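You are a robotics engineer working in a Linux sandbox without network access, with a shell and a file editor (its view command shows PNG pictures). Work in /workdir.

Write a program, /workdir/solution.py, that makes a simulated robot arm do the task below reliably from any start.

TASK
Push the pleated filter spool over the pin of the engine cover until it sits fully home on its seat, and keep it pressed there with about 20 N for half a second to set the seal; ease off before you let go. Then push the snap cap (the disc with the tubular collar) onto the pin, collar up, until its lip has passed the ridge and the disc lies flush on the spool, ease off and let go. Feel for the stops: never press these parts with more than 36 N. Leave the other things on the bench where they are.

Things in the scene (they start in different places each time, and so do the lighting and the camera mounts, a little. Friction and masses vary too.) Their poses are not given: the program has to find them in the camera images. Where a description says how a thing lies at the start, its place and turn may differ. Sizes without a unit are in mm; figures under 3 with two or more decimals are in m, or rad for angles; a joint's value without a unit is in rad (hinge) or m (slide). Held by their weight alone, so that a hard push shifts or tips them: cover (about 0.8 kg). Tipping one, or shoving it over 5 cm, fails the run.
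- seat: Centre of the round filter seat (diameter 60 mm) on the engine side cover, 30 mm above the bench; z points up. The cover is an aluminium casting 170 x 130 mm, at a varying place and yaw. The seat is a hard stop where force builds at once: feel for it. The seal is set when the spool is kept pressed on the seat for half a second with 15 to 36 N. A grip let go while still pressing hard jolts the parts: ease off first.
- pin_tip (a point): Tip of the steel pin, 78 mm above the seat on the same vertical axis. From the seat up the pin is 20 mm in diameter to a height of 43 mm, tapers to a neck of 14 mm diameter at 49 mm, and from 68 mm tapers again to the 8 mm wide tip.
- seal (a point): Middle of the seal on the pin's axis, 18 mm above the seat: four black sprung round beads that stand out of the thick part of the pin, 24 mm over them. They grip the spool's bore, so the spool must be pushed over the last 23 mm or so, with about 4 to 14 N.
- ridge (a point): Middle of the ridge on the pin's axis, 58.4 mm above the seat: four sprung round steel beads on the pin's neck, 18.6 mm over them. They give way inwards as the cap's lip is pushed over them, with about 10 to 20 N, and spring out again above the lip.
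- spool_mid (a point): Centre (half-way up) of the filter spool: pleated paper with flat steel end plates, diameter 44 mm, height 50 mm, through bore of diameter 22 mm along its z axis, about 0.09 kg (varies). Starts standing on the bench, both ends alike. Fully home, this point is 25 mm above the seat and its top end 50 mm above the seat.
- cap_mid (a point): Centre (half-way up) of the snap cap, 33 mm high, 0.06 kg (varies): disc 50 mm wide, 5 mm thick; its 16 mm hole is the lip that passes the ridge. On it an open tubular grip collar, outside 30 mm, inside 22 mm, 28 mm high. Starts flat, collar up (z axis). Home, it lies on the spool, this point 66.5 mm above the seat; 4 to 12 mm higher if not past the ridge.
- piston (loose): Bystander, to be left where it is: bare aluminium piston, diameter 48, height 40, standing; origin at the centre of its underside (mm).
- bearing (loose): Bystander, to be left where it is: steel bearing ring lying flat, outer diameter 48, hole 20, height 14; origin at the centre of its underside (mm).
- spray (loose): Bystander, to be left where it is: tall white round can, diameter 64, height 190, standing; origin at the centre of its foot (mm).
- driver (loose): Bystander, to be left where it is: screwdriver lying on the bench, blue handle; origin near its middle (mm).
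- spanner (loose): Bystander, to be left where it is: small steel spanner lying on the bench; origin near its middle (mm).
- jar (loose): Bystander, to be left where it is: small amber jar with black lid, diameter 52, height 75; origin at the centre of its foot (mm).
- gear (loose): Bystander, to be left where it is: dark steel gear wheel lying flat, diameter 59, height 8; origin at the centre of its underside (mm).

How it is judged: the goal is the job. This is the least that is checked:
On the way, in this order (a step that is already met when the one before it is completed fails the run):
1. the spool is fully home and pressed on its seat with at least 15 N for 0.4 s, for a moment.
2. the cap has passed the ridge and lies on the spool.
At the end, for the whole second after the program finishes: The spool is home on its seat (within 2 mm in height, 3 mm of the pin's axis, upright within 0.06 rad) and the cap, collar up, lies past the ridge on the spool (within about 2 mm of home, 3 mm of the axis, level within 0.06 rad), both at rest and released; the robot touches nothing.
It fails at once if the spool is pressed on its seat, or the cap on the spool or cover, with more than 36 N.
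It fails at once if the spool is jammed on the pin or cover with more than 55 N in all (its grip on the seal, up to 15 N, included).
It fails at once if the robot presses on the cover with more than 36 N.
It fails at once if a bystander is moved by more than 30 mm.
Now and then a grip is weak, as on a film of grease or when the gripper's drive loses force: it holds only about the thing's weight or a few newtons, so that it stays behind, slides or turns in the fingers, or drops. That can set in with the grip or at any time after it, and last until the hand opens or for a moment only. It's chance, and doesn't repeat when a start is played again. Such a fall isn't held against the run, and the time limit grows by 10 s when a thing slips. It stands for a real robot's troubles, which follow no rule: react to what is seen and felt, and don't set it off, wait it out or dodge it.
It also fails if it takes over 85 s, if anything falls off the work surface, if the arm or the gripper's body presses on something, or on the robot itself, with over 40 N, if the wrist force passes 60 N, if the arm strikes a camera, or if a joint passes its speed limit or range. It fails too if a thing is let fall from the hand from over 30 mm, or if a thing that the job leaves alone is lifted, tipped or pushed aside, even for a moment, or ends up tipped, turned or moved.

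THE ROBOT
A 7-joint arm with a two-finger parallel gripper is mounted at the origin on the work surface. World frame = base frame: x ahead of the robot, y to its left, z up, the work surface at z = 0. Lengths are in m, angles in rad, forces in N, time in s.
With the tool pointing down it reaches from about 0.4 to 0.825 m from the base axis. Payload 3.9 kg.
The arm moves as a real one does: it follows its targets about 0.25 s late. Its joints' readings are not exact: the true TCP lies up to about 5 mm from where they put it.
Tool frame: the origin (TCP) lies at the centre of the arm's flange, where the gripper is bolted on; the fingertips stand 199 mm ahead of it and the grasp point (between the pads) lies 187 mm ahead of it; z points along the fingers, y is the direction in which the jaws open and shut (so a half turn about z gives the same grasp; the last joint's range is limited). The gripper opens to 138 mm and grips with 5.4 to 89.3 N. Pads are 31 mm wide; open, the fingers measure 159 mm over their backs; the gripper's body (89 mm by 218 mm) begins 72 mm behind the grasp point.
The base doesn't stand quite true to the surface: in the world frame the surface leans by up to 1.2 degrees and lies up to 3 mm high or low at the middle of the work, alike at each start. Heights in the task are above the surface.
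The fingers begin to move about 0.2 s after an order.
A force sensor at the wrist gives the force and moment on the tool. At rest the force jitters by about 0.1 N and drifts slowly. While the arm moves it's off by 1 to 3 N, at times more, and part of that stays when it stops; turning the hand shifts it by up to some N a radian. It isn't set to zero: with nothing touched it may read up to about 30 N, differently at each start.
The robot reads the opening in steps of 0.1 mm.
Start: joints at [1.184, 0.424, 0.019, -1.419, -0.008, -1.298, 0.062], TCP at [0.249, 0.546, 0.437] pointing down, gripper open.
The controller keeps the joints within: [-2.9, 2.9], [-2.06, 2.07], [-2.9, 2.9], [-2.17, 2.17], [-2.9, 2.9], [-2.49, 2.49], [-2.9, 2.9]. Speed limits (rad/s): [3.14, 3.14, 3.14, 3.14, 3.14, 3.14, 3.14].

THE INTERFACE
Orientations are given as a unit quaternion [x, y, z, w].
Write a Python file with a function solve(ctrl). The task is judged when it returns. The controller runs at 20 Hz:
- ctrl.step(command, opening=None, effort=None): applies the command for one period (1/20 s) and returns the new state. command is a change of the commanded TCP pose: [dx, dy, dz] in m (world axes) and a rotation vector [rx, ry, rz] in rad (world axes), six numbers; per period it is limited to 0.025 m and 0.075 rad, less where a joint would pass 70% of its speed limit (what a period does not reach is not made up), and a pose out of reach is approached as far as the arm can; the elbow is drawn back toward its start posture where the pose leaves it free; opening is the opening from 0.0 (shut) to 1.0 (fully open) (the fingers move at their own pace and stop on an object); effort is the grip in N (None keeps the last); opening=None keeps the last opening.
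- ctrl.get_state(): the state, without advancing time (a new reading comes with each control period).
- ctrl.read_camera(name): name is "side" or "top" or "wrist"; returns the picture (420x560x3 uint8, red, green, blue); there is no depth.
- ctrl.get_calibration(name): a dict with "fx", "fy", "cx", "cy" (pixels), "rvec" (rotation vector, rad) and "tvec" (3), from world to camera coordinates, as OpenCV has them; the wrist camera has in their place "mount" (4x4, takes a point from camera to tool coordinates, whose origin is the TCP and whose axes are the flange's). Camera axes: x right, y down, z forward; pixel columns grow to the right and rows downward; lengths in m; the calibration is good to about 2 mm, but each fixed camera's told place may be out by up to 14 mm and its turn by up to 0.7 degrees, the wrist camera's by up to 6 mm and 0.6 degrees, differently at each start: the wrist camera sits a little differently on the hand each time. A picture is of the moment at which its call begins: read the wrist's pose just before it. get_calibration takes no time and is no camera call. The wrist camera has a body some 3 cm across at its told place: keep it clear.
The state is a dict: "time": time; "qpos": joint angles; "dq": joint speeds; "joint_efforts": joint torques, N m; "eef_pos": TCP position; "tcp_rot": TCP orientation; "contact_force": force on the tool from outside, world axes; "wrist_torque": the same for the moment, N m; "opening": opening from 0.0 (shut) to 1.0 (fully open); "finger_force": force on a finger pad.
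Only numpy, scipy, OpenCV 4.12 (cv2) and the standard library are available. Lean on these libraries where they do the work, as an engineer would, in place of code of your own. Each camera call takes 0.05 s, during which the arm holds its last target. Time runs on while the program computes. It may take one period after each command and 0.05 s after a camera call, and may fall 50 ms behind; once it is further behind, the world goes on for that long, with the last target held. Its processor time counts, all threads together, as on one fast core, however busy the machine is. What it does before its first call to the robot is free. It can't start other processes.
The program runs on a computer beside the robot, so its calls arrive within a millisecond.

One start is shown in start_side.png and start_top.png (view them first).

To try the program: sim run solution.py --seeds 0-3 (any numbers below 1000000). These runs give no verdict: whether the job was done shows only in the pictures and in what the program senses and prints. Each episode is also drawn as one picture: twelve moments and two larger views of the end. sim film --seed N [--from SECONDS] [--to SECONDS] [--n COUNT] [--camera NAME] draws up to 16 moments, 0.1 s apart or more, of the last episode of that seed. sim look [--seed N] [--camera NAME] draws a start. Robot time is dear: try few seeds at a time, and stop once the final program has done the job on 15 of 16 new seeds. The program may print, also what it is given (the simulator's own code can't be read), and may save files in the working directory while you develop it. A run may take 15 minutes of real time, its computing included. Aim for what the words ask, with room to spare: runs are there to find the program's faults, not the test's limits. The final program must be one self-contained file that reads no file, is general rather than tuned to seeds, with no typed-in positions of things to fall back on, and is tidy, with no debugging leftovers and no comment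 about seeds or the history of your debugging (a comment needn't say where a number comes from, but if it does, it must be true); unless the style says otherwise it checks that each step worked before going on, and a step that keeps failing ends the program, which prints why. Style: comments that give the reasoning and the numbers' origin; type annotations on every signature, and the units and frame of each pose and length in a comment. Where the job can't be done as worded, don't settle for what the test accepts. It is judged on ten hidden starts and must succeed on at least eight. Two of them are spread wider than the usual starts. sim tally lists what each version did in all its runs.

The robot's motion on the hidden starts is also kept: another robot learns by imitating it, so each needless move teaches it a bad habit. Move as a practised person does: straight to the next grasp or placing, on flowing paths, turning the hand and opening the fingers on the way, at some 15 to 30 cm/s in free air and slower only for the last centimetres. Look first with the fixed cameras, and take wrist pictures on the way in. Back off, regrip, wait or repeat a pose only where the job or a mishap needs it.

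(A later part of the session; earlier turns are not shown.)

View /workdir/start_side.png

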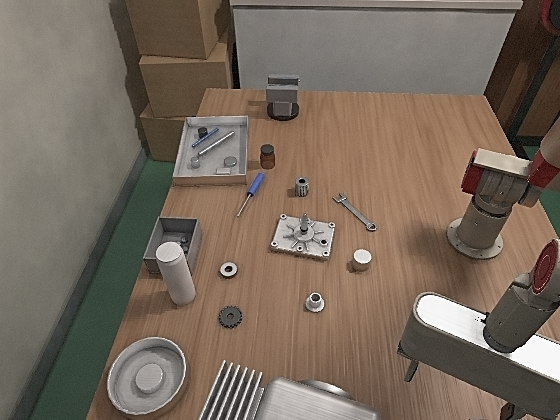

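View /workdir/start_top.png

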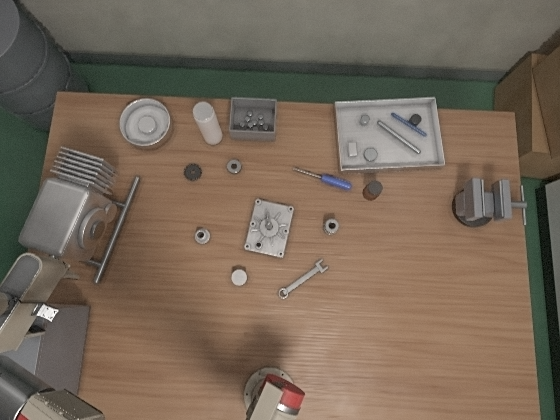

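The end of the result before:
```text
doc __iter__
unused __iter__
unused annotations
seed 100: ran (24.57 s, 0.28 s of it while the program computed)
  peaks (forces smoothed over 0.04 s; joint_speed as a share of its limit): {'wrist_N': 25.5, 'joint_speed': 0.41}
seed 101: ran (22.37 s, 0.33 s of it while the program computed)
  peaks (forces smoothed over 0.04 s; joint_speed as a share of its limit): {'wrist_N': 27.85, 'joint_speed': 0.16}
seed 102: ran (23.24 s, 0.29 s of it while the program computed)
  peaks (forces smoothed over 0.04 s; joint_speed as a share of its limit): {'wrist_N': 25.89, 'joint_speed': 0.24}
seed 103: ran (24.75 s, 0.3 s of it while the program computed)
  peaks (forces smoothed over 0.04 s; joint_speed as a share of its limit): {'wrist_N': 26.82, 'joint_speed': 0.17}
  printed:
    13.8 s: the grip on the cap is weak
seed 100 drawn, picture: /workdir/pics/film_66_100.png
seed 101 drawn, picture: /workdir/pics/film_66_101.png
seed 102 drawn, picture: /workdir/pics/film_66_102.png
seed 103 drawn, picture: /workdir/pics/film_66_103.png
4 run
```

```bash
cd /workdir; cat > ends.py <<'E'
import cv2,numpy as np,sys,glob
ims=[cv2.imread(sorted(glob.glob(f'pics/film_*_{s}.png'))[-1])[675:] for s in sys.argv[1:]]
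cv2.imwrite('d/b.png',np.vstack([np.hstack(ims[i:i+2]) for i in range(0,len(ims),2)]))
E
python3 ends.py 100 101 102 103
```

View /workdir/d/b.png

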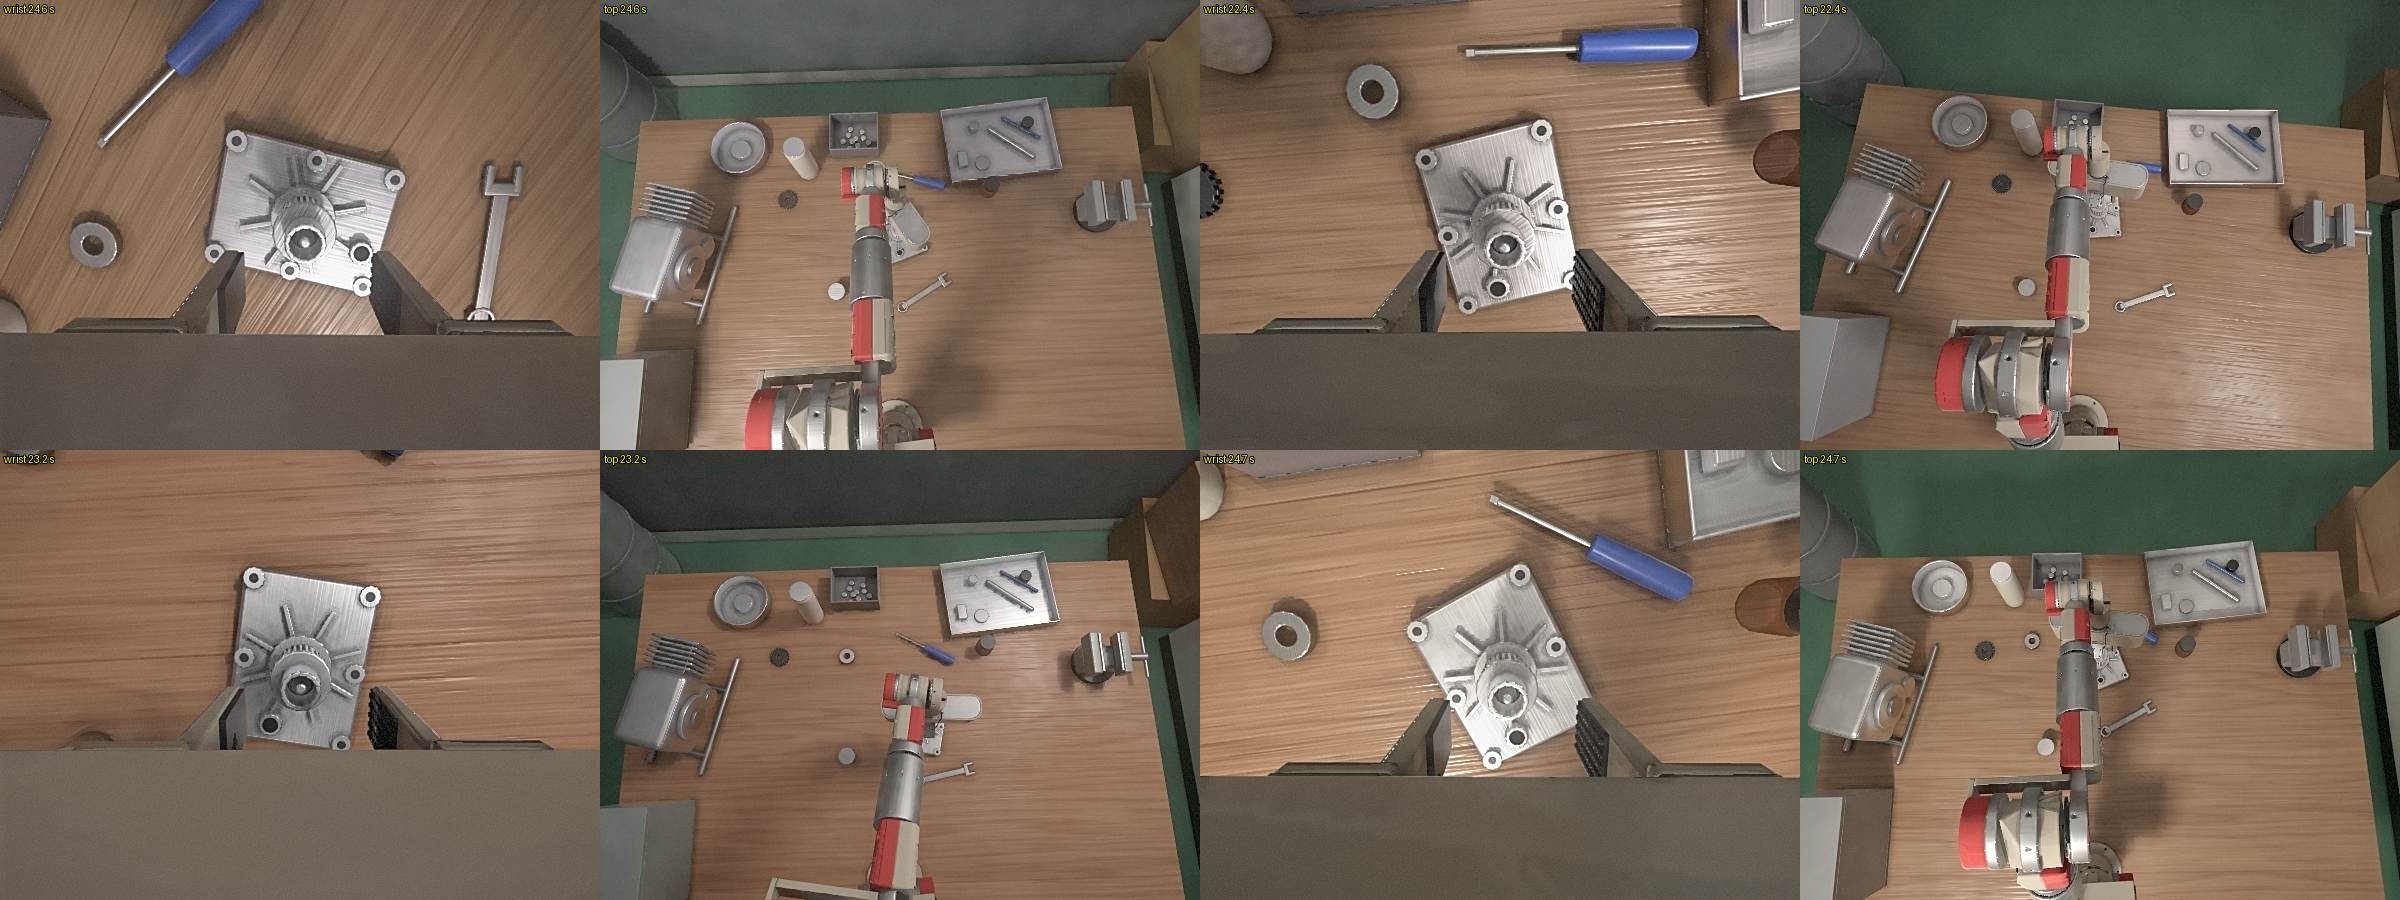

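```bash
cd /workdir; sim run solution.py --seeds 104-109 | sed 's/(forces smoothed.*limit)//'; python3 ends.py 104 105 106 107 108 109
```

View /workdir/d/b.png

```text
seed 104: ran (23.17 s, 0.27 s of it while the program computed)
  peaks : {'wrist_N': 28.3, 'joint_speed': 0.18}
seed 105: ran (26.6 s, 0.3 s of it while the program computed)
  peaks : {'wrist_N': 23.51, 'joint_speed': 0.25}
seed 106: ran (21.96 s, 0.31 s of it while the program computed)
  peaks : {'wrist_N': 27.64, 'joint_speed': 0.21}
seed 107: ran (25.59 s, 0.29 s of it while the program computed)
  peaks : {'wrist_N': 27.13, 'joint_speed': 0.16}
  printed:
    14.0 s: the grip on the cap is weak
seed 108: ran (22.33 s, 0.33 s of it while the program computed)
  peaks : {'wrist_N': 26.54, 'joint_speed': 0.19}
  printed:
    4.1 s: the grip on the spool is weak
seed 109: ran (21.12 s, 0.33 s of it while the program computed)
  peaks : {'wrist_N': 24.96, 'joint_speed': 0.18}
seed 104 drawn, picture: /workdir/pics/film_72_104.png
seed 105 drawn, picture: /workdir/pics/film_72_105.png
seed 106 drawn, picture: /workdir/pics/film_72_106.png
seed 107 drawn, picture: /workdir/pics/film_72_107.png
seed 108 drawn, picture: /workdir/pics/film_72_108.png
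seed 109 drawn, picture: /workdir/pics/film_72_109.png
6 run
```

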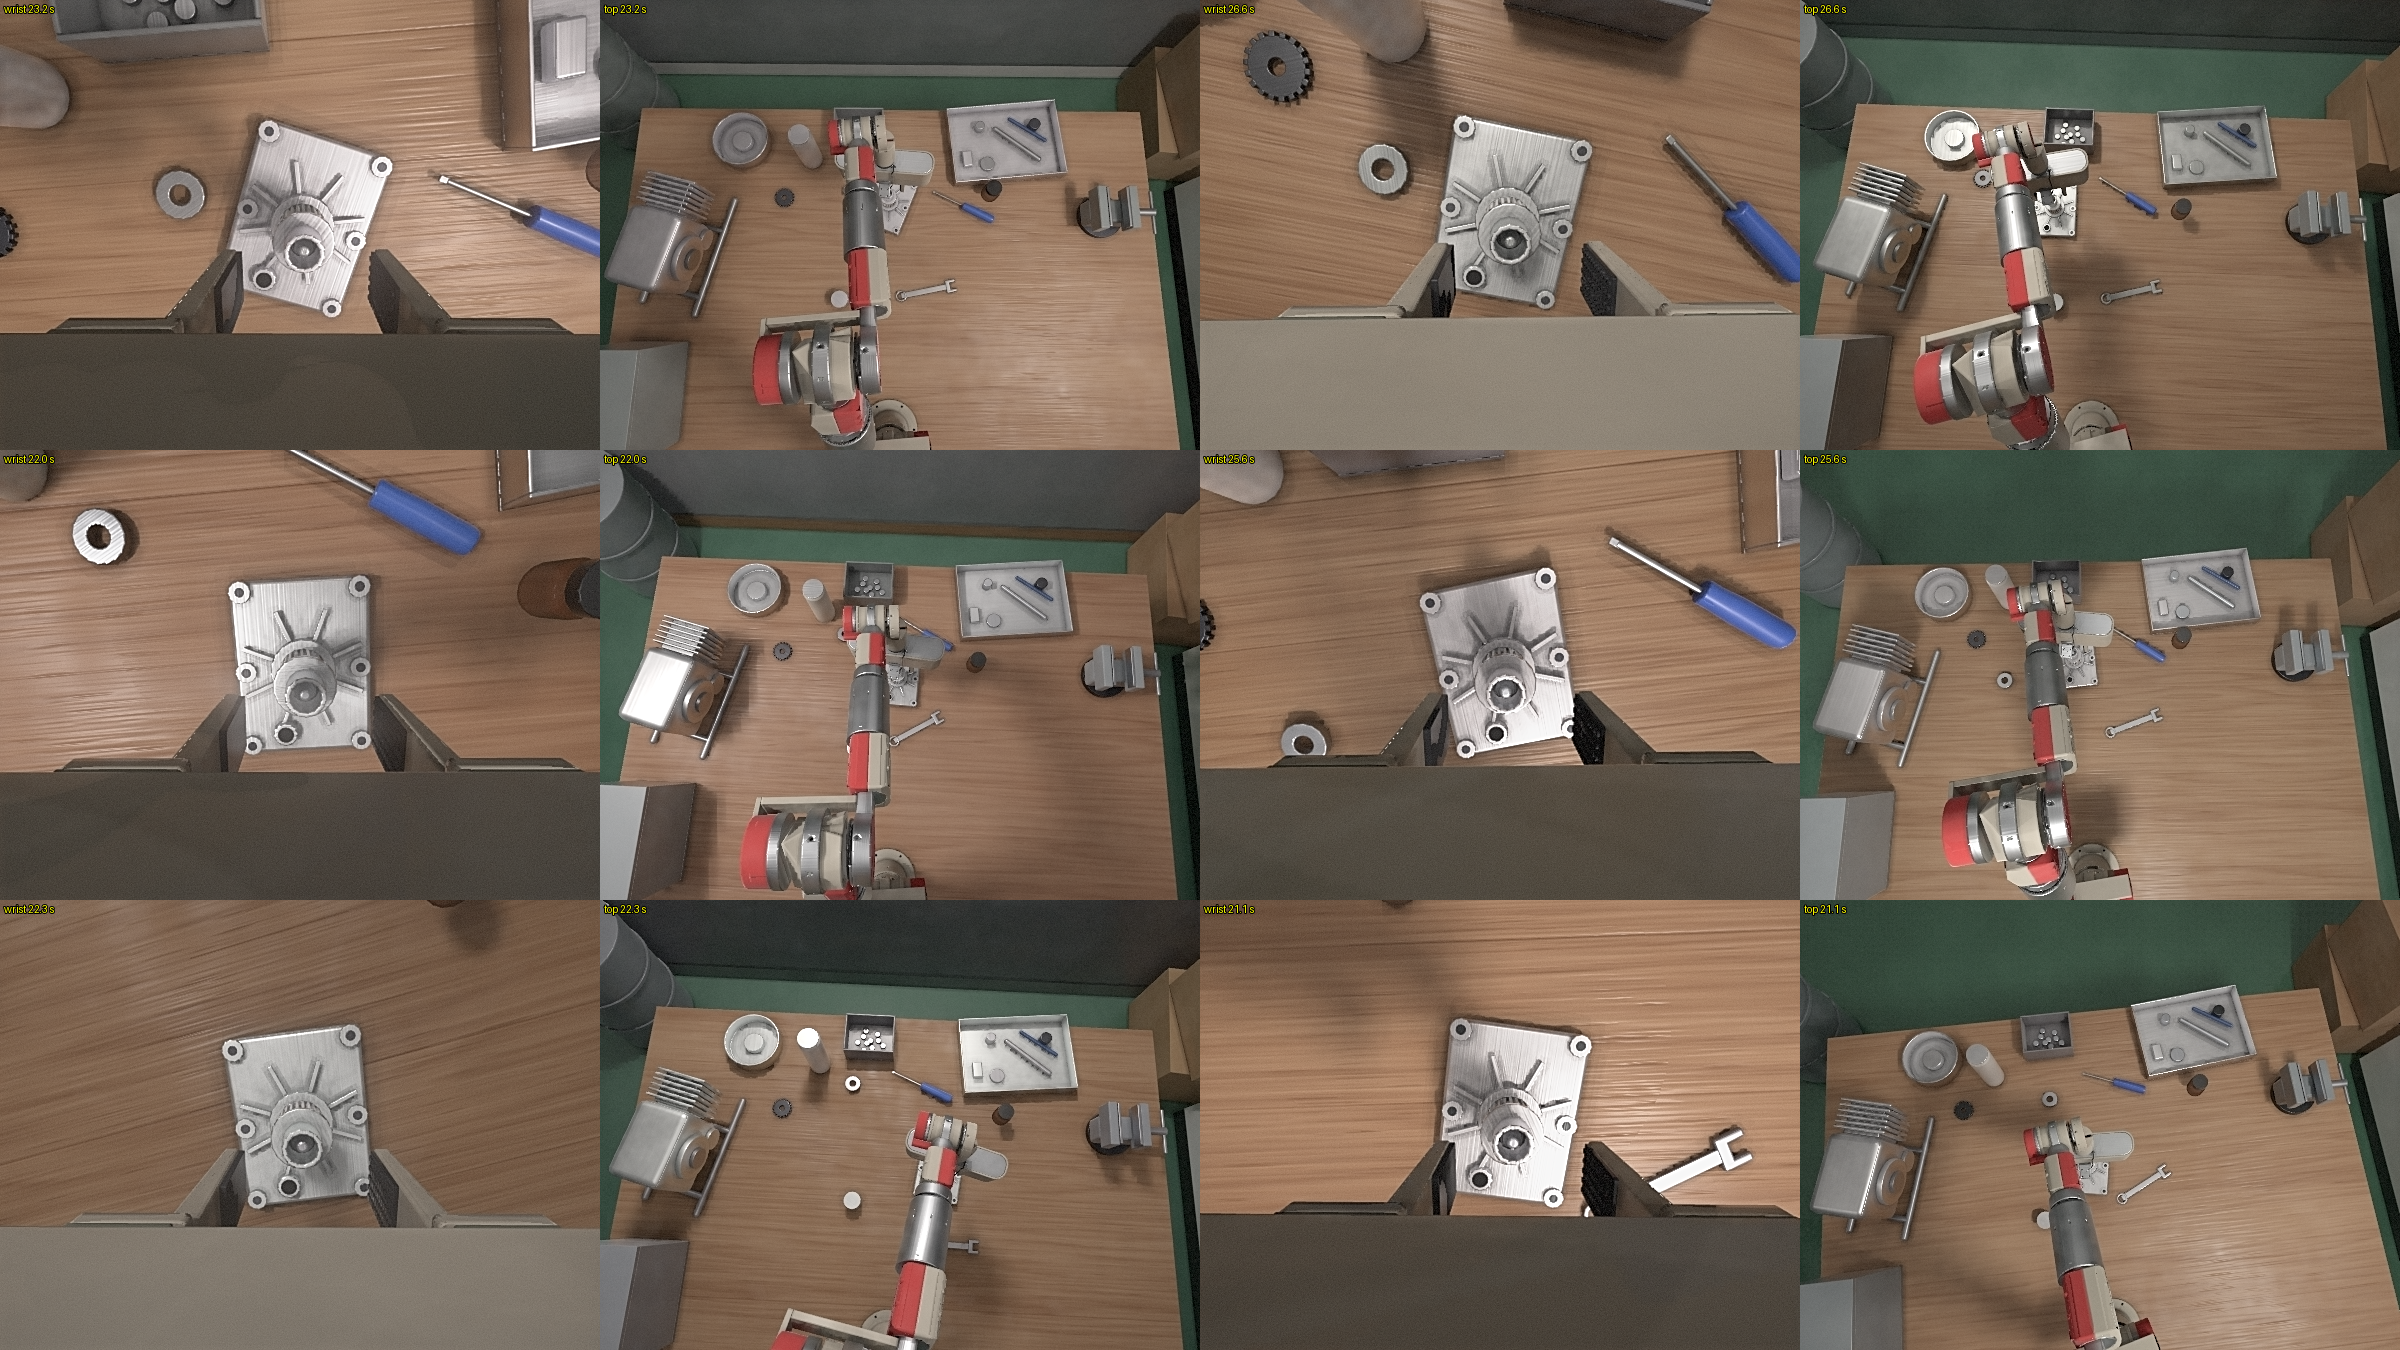

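```bash
cd /workdir; sim run solution.py --seeds 110-115 | sed 's/(forces smoothed.*limit)//'; python3 ends.py 110 111 112 113 114 115; sim tally | tail -6
```

View /workdir/d/b.png

View /workdir/pics/film_72_105.png

```text
seed 110: ran (22.54 s, 0.29 s of it while the program computed)
  peaks : {'wrist_N': 26.71, 'joint_speed': 0.19}
seed 111: ran (23.57 s, 0.27 s of it while the program computed)
  peaks : {'wrist_N': 27.28, 'joint_speed': 0.21}
seed 112: ran (22.44 s, 0.29 s of it while the program computed)
  peaks : {'wrist_N': 26.44, 'joint_speed': 0.17}
seed 113: ran (23.93 s, 0.28 s of it while the program computed)
  peaks : {'wrist_N': 24.1, 'joint_speed': 0.18}
  printed:
    5.0 s: the grip on the spool is weak
seed 114: ran (21.59 s, 0.29 s of it while the program computed)
  peaks : {'wrist_N': 24.21, 'joint_speed': 0.18}
seed 115: ran (23.43 s, 0.28 s of it while the program computed)
  peaks : {'wrist_N': 23.86, 'joint_speed': 0.2}
seed 110 drawn, picture: /workdir/pics/film_78_110.png
seed 111 drawn, picture: /workdir/pics/film_78_111.png
seed 112 drawn, picture: /workdir/pics/film_78_112.png
seed 113 drawn, picture: /workdir/pics/film_78_113.png
seed 114 drawn, picture: /workdir/pics/film_78_114.png
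seed 115 drawn, picture: /workdir/pics/film_78_115.png
6 run
version 7, dev.py: 6 runs, on seeds 8-13; peak wrist force 31 N, highest fall 10 mm, largest shift of a thing to be left alone 1 mm
version 8, dev.py: 6 runs, on seeds 10-15; peak wrist force 28 N, highest fall 0 mm, largest shift of a thing to be left alone 0 mm
version 9, dev.py: 6 runs, on seeds 16-21; peak wrist force 60 N, highest fall 96 mm, largest shift of a thing to be left alone 3 mm
version 10, dev.py: 2 runs, on seeds 17-18; peak wrist force 25 N, highest fall 97 mm, largest shift of a thing to be left alone 0 mm
version 11, dev.py: 3 runs, on seeds 18,20-21; peak wrist force 27 N, highest fall 100 mm, largest shift of a thing to be left alone 1 mm
version 12, solution.py as it stands: 16 runs, on seeds 100-115; peak wrist force 28 N, highest fall 4 mm, largest shift of a thing to be left alone 0 mm
```

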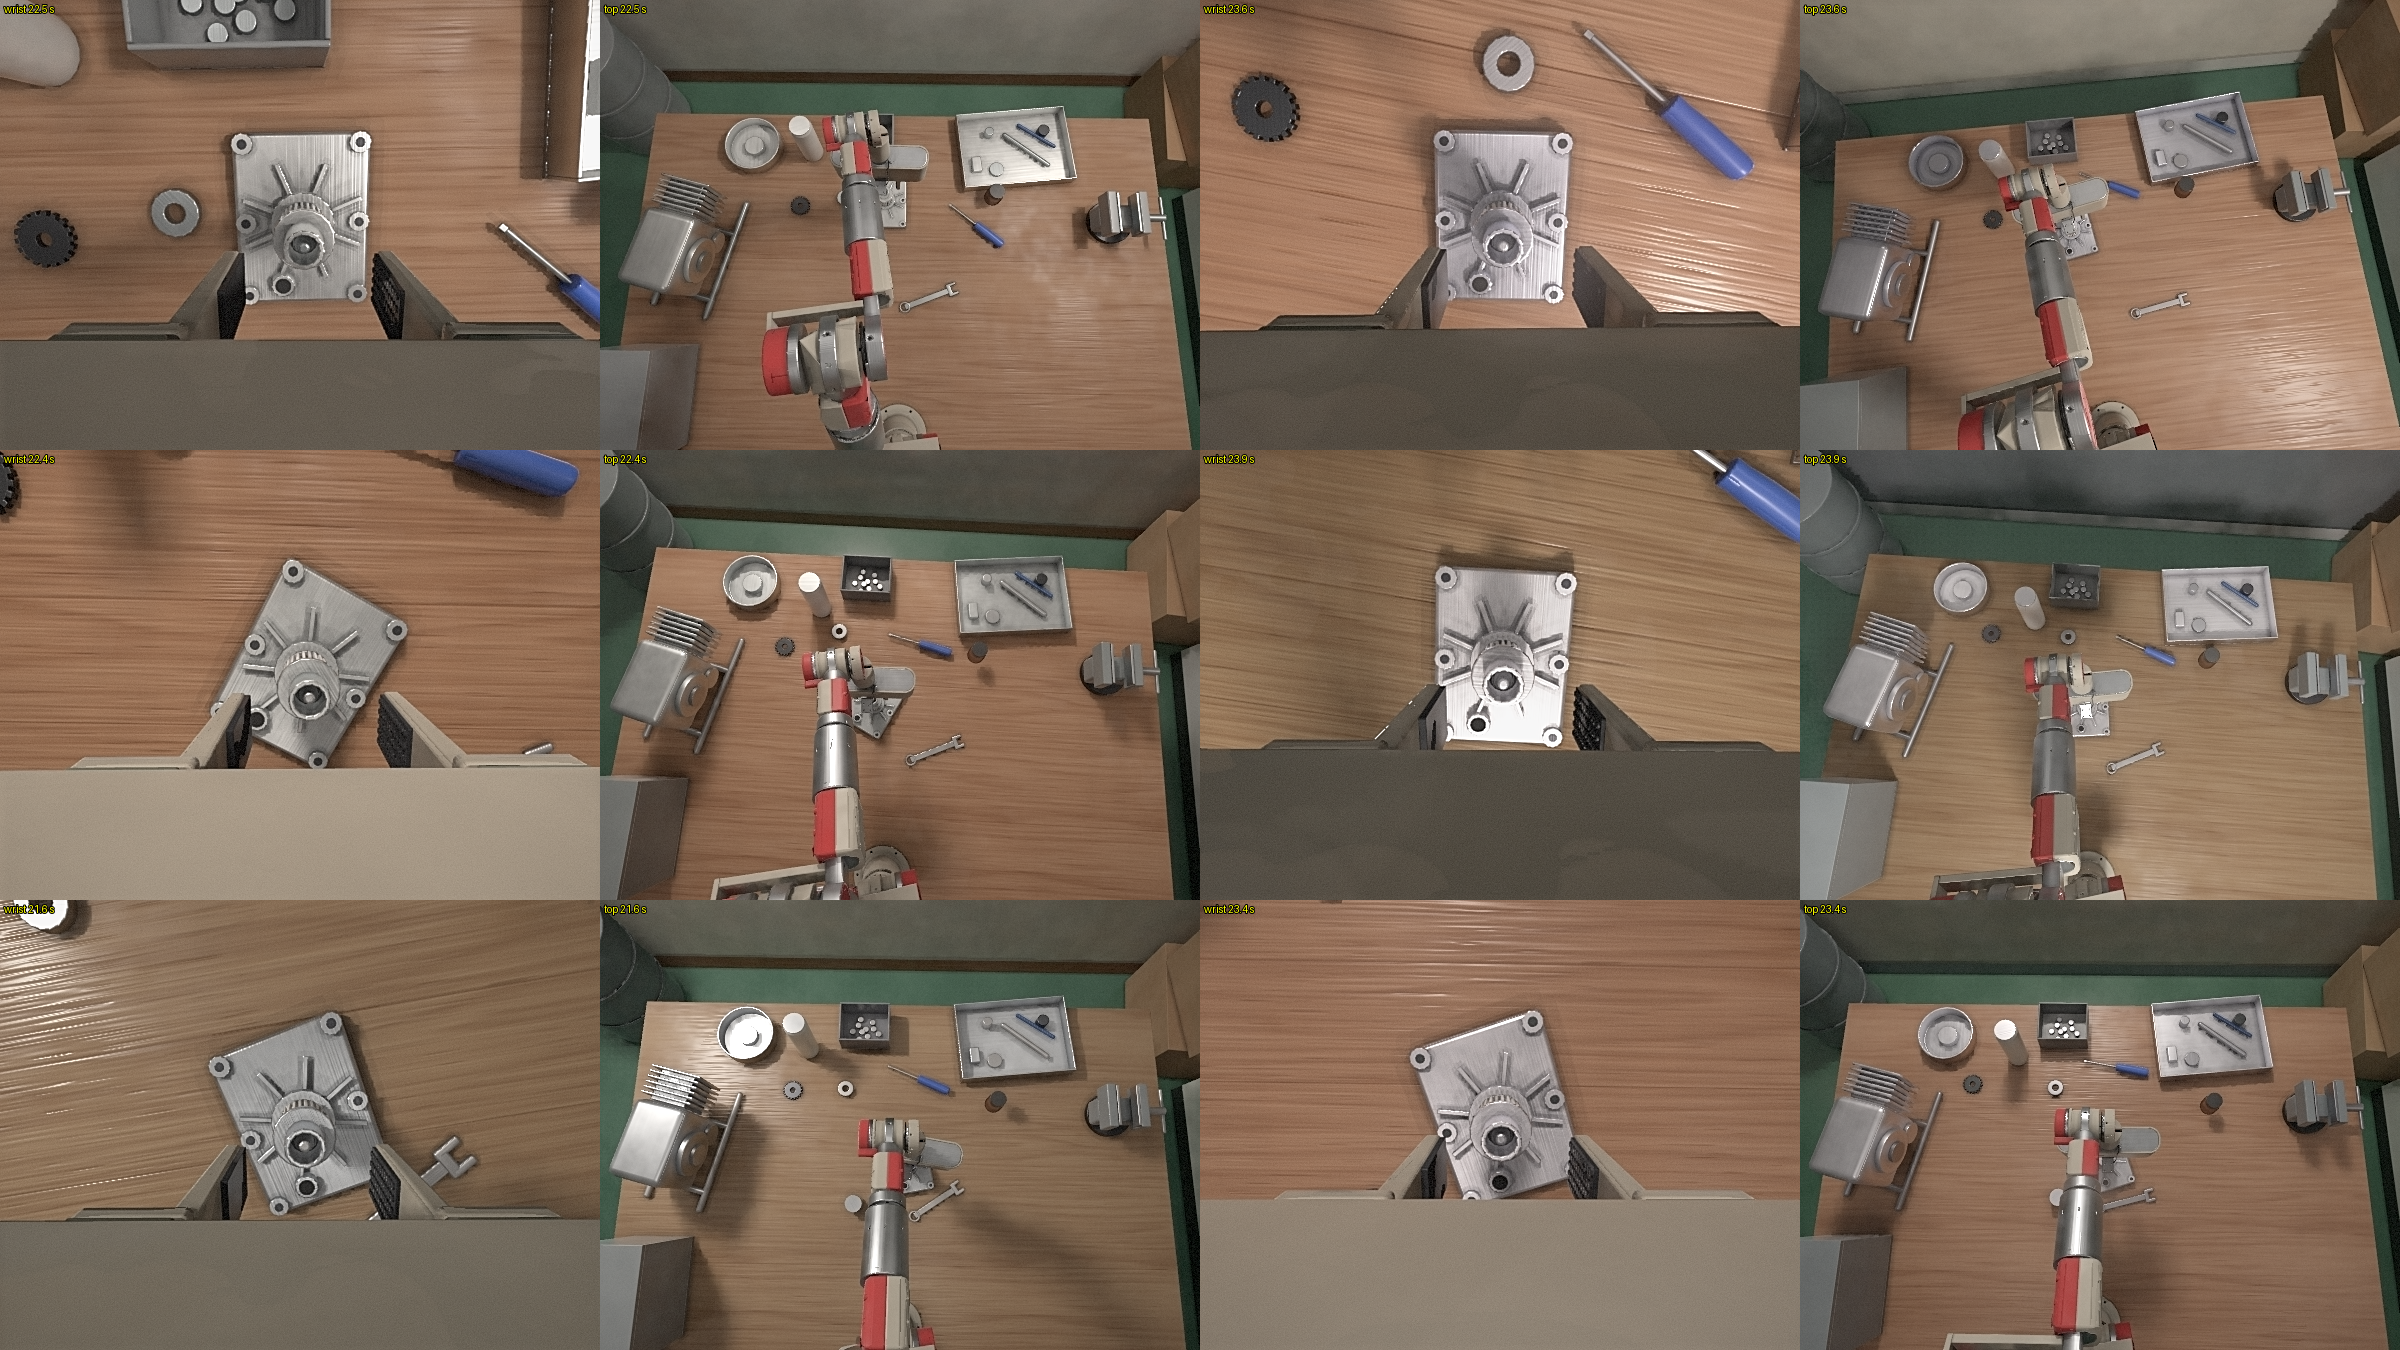

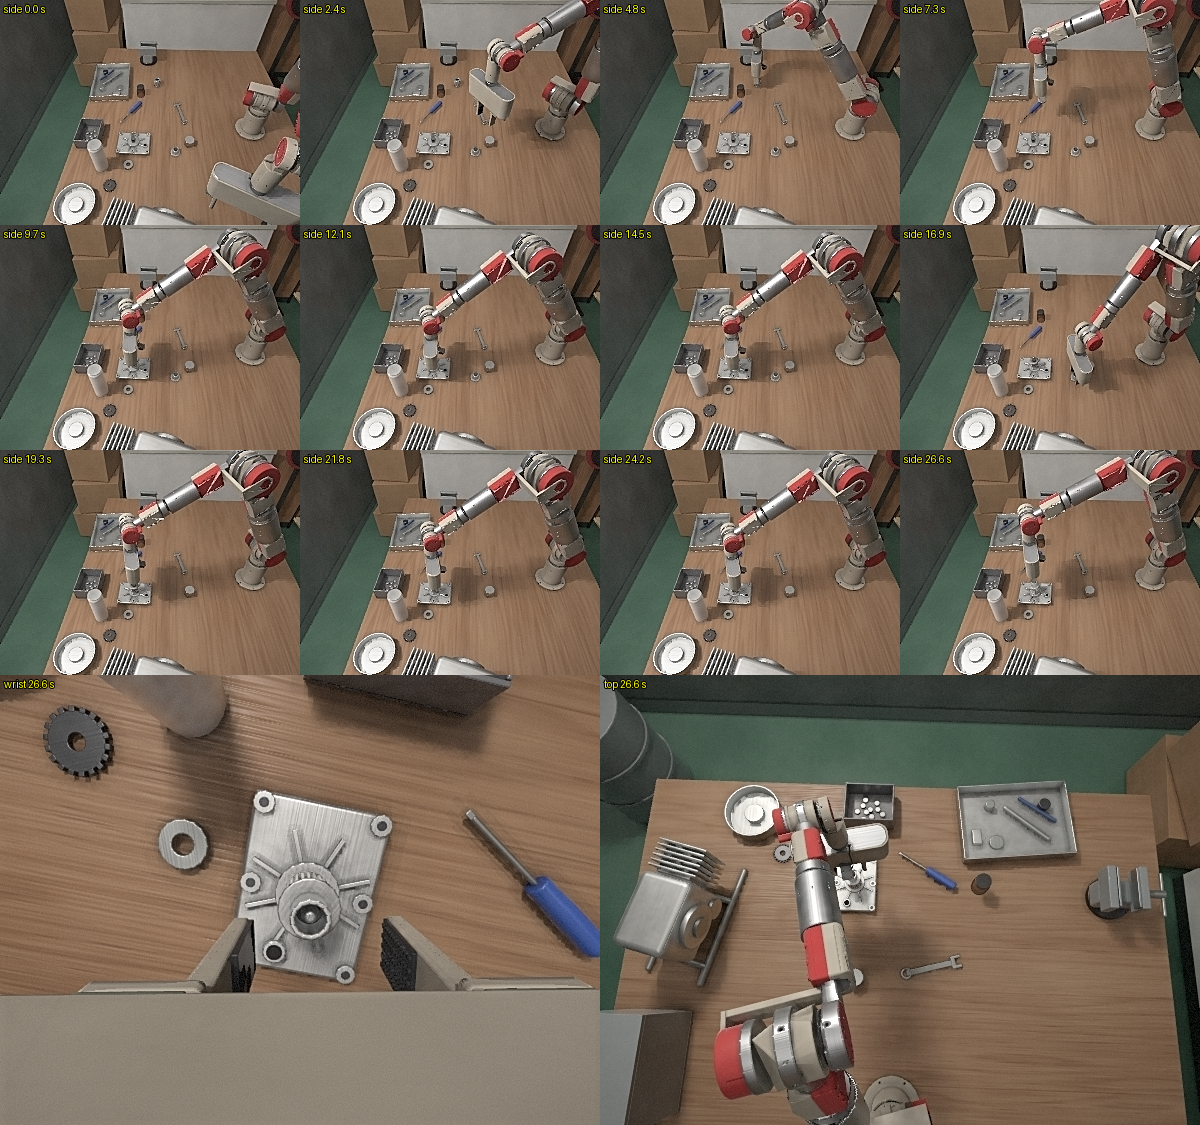

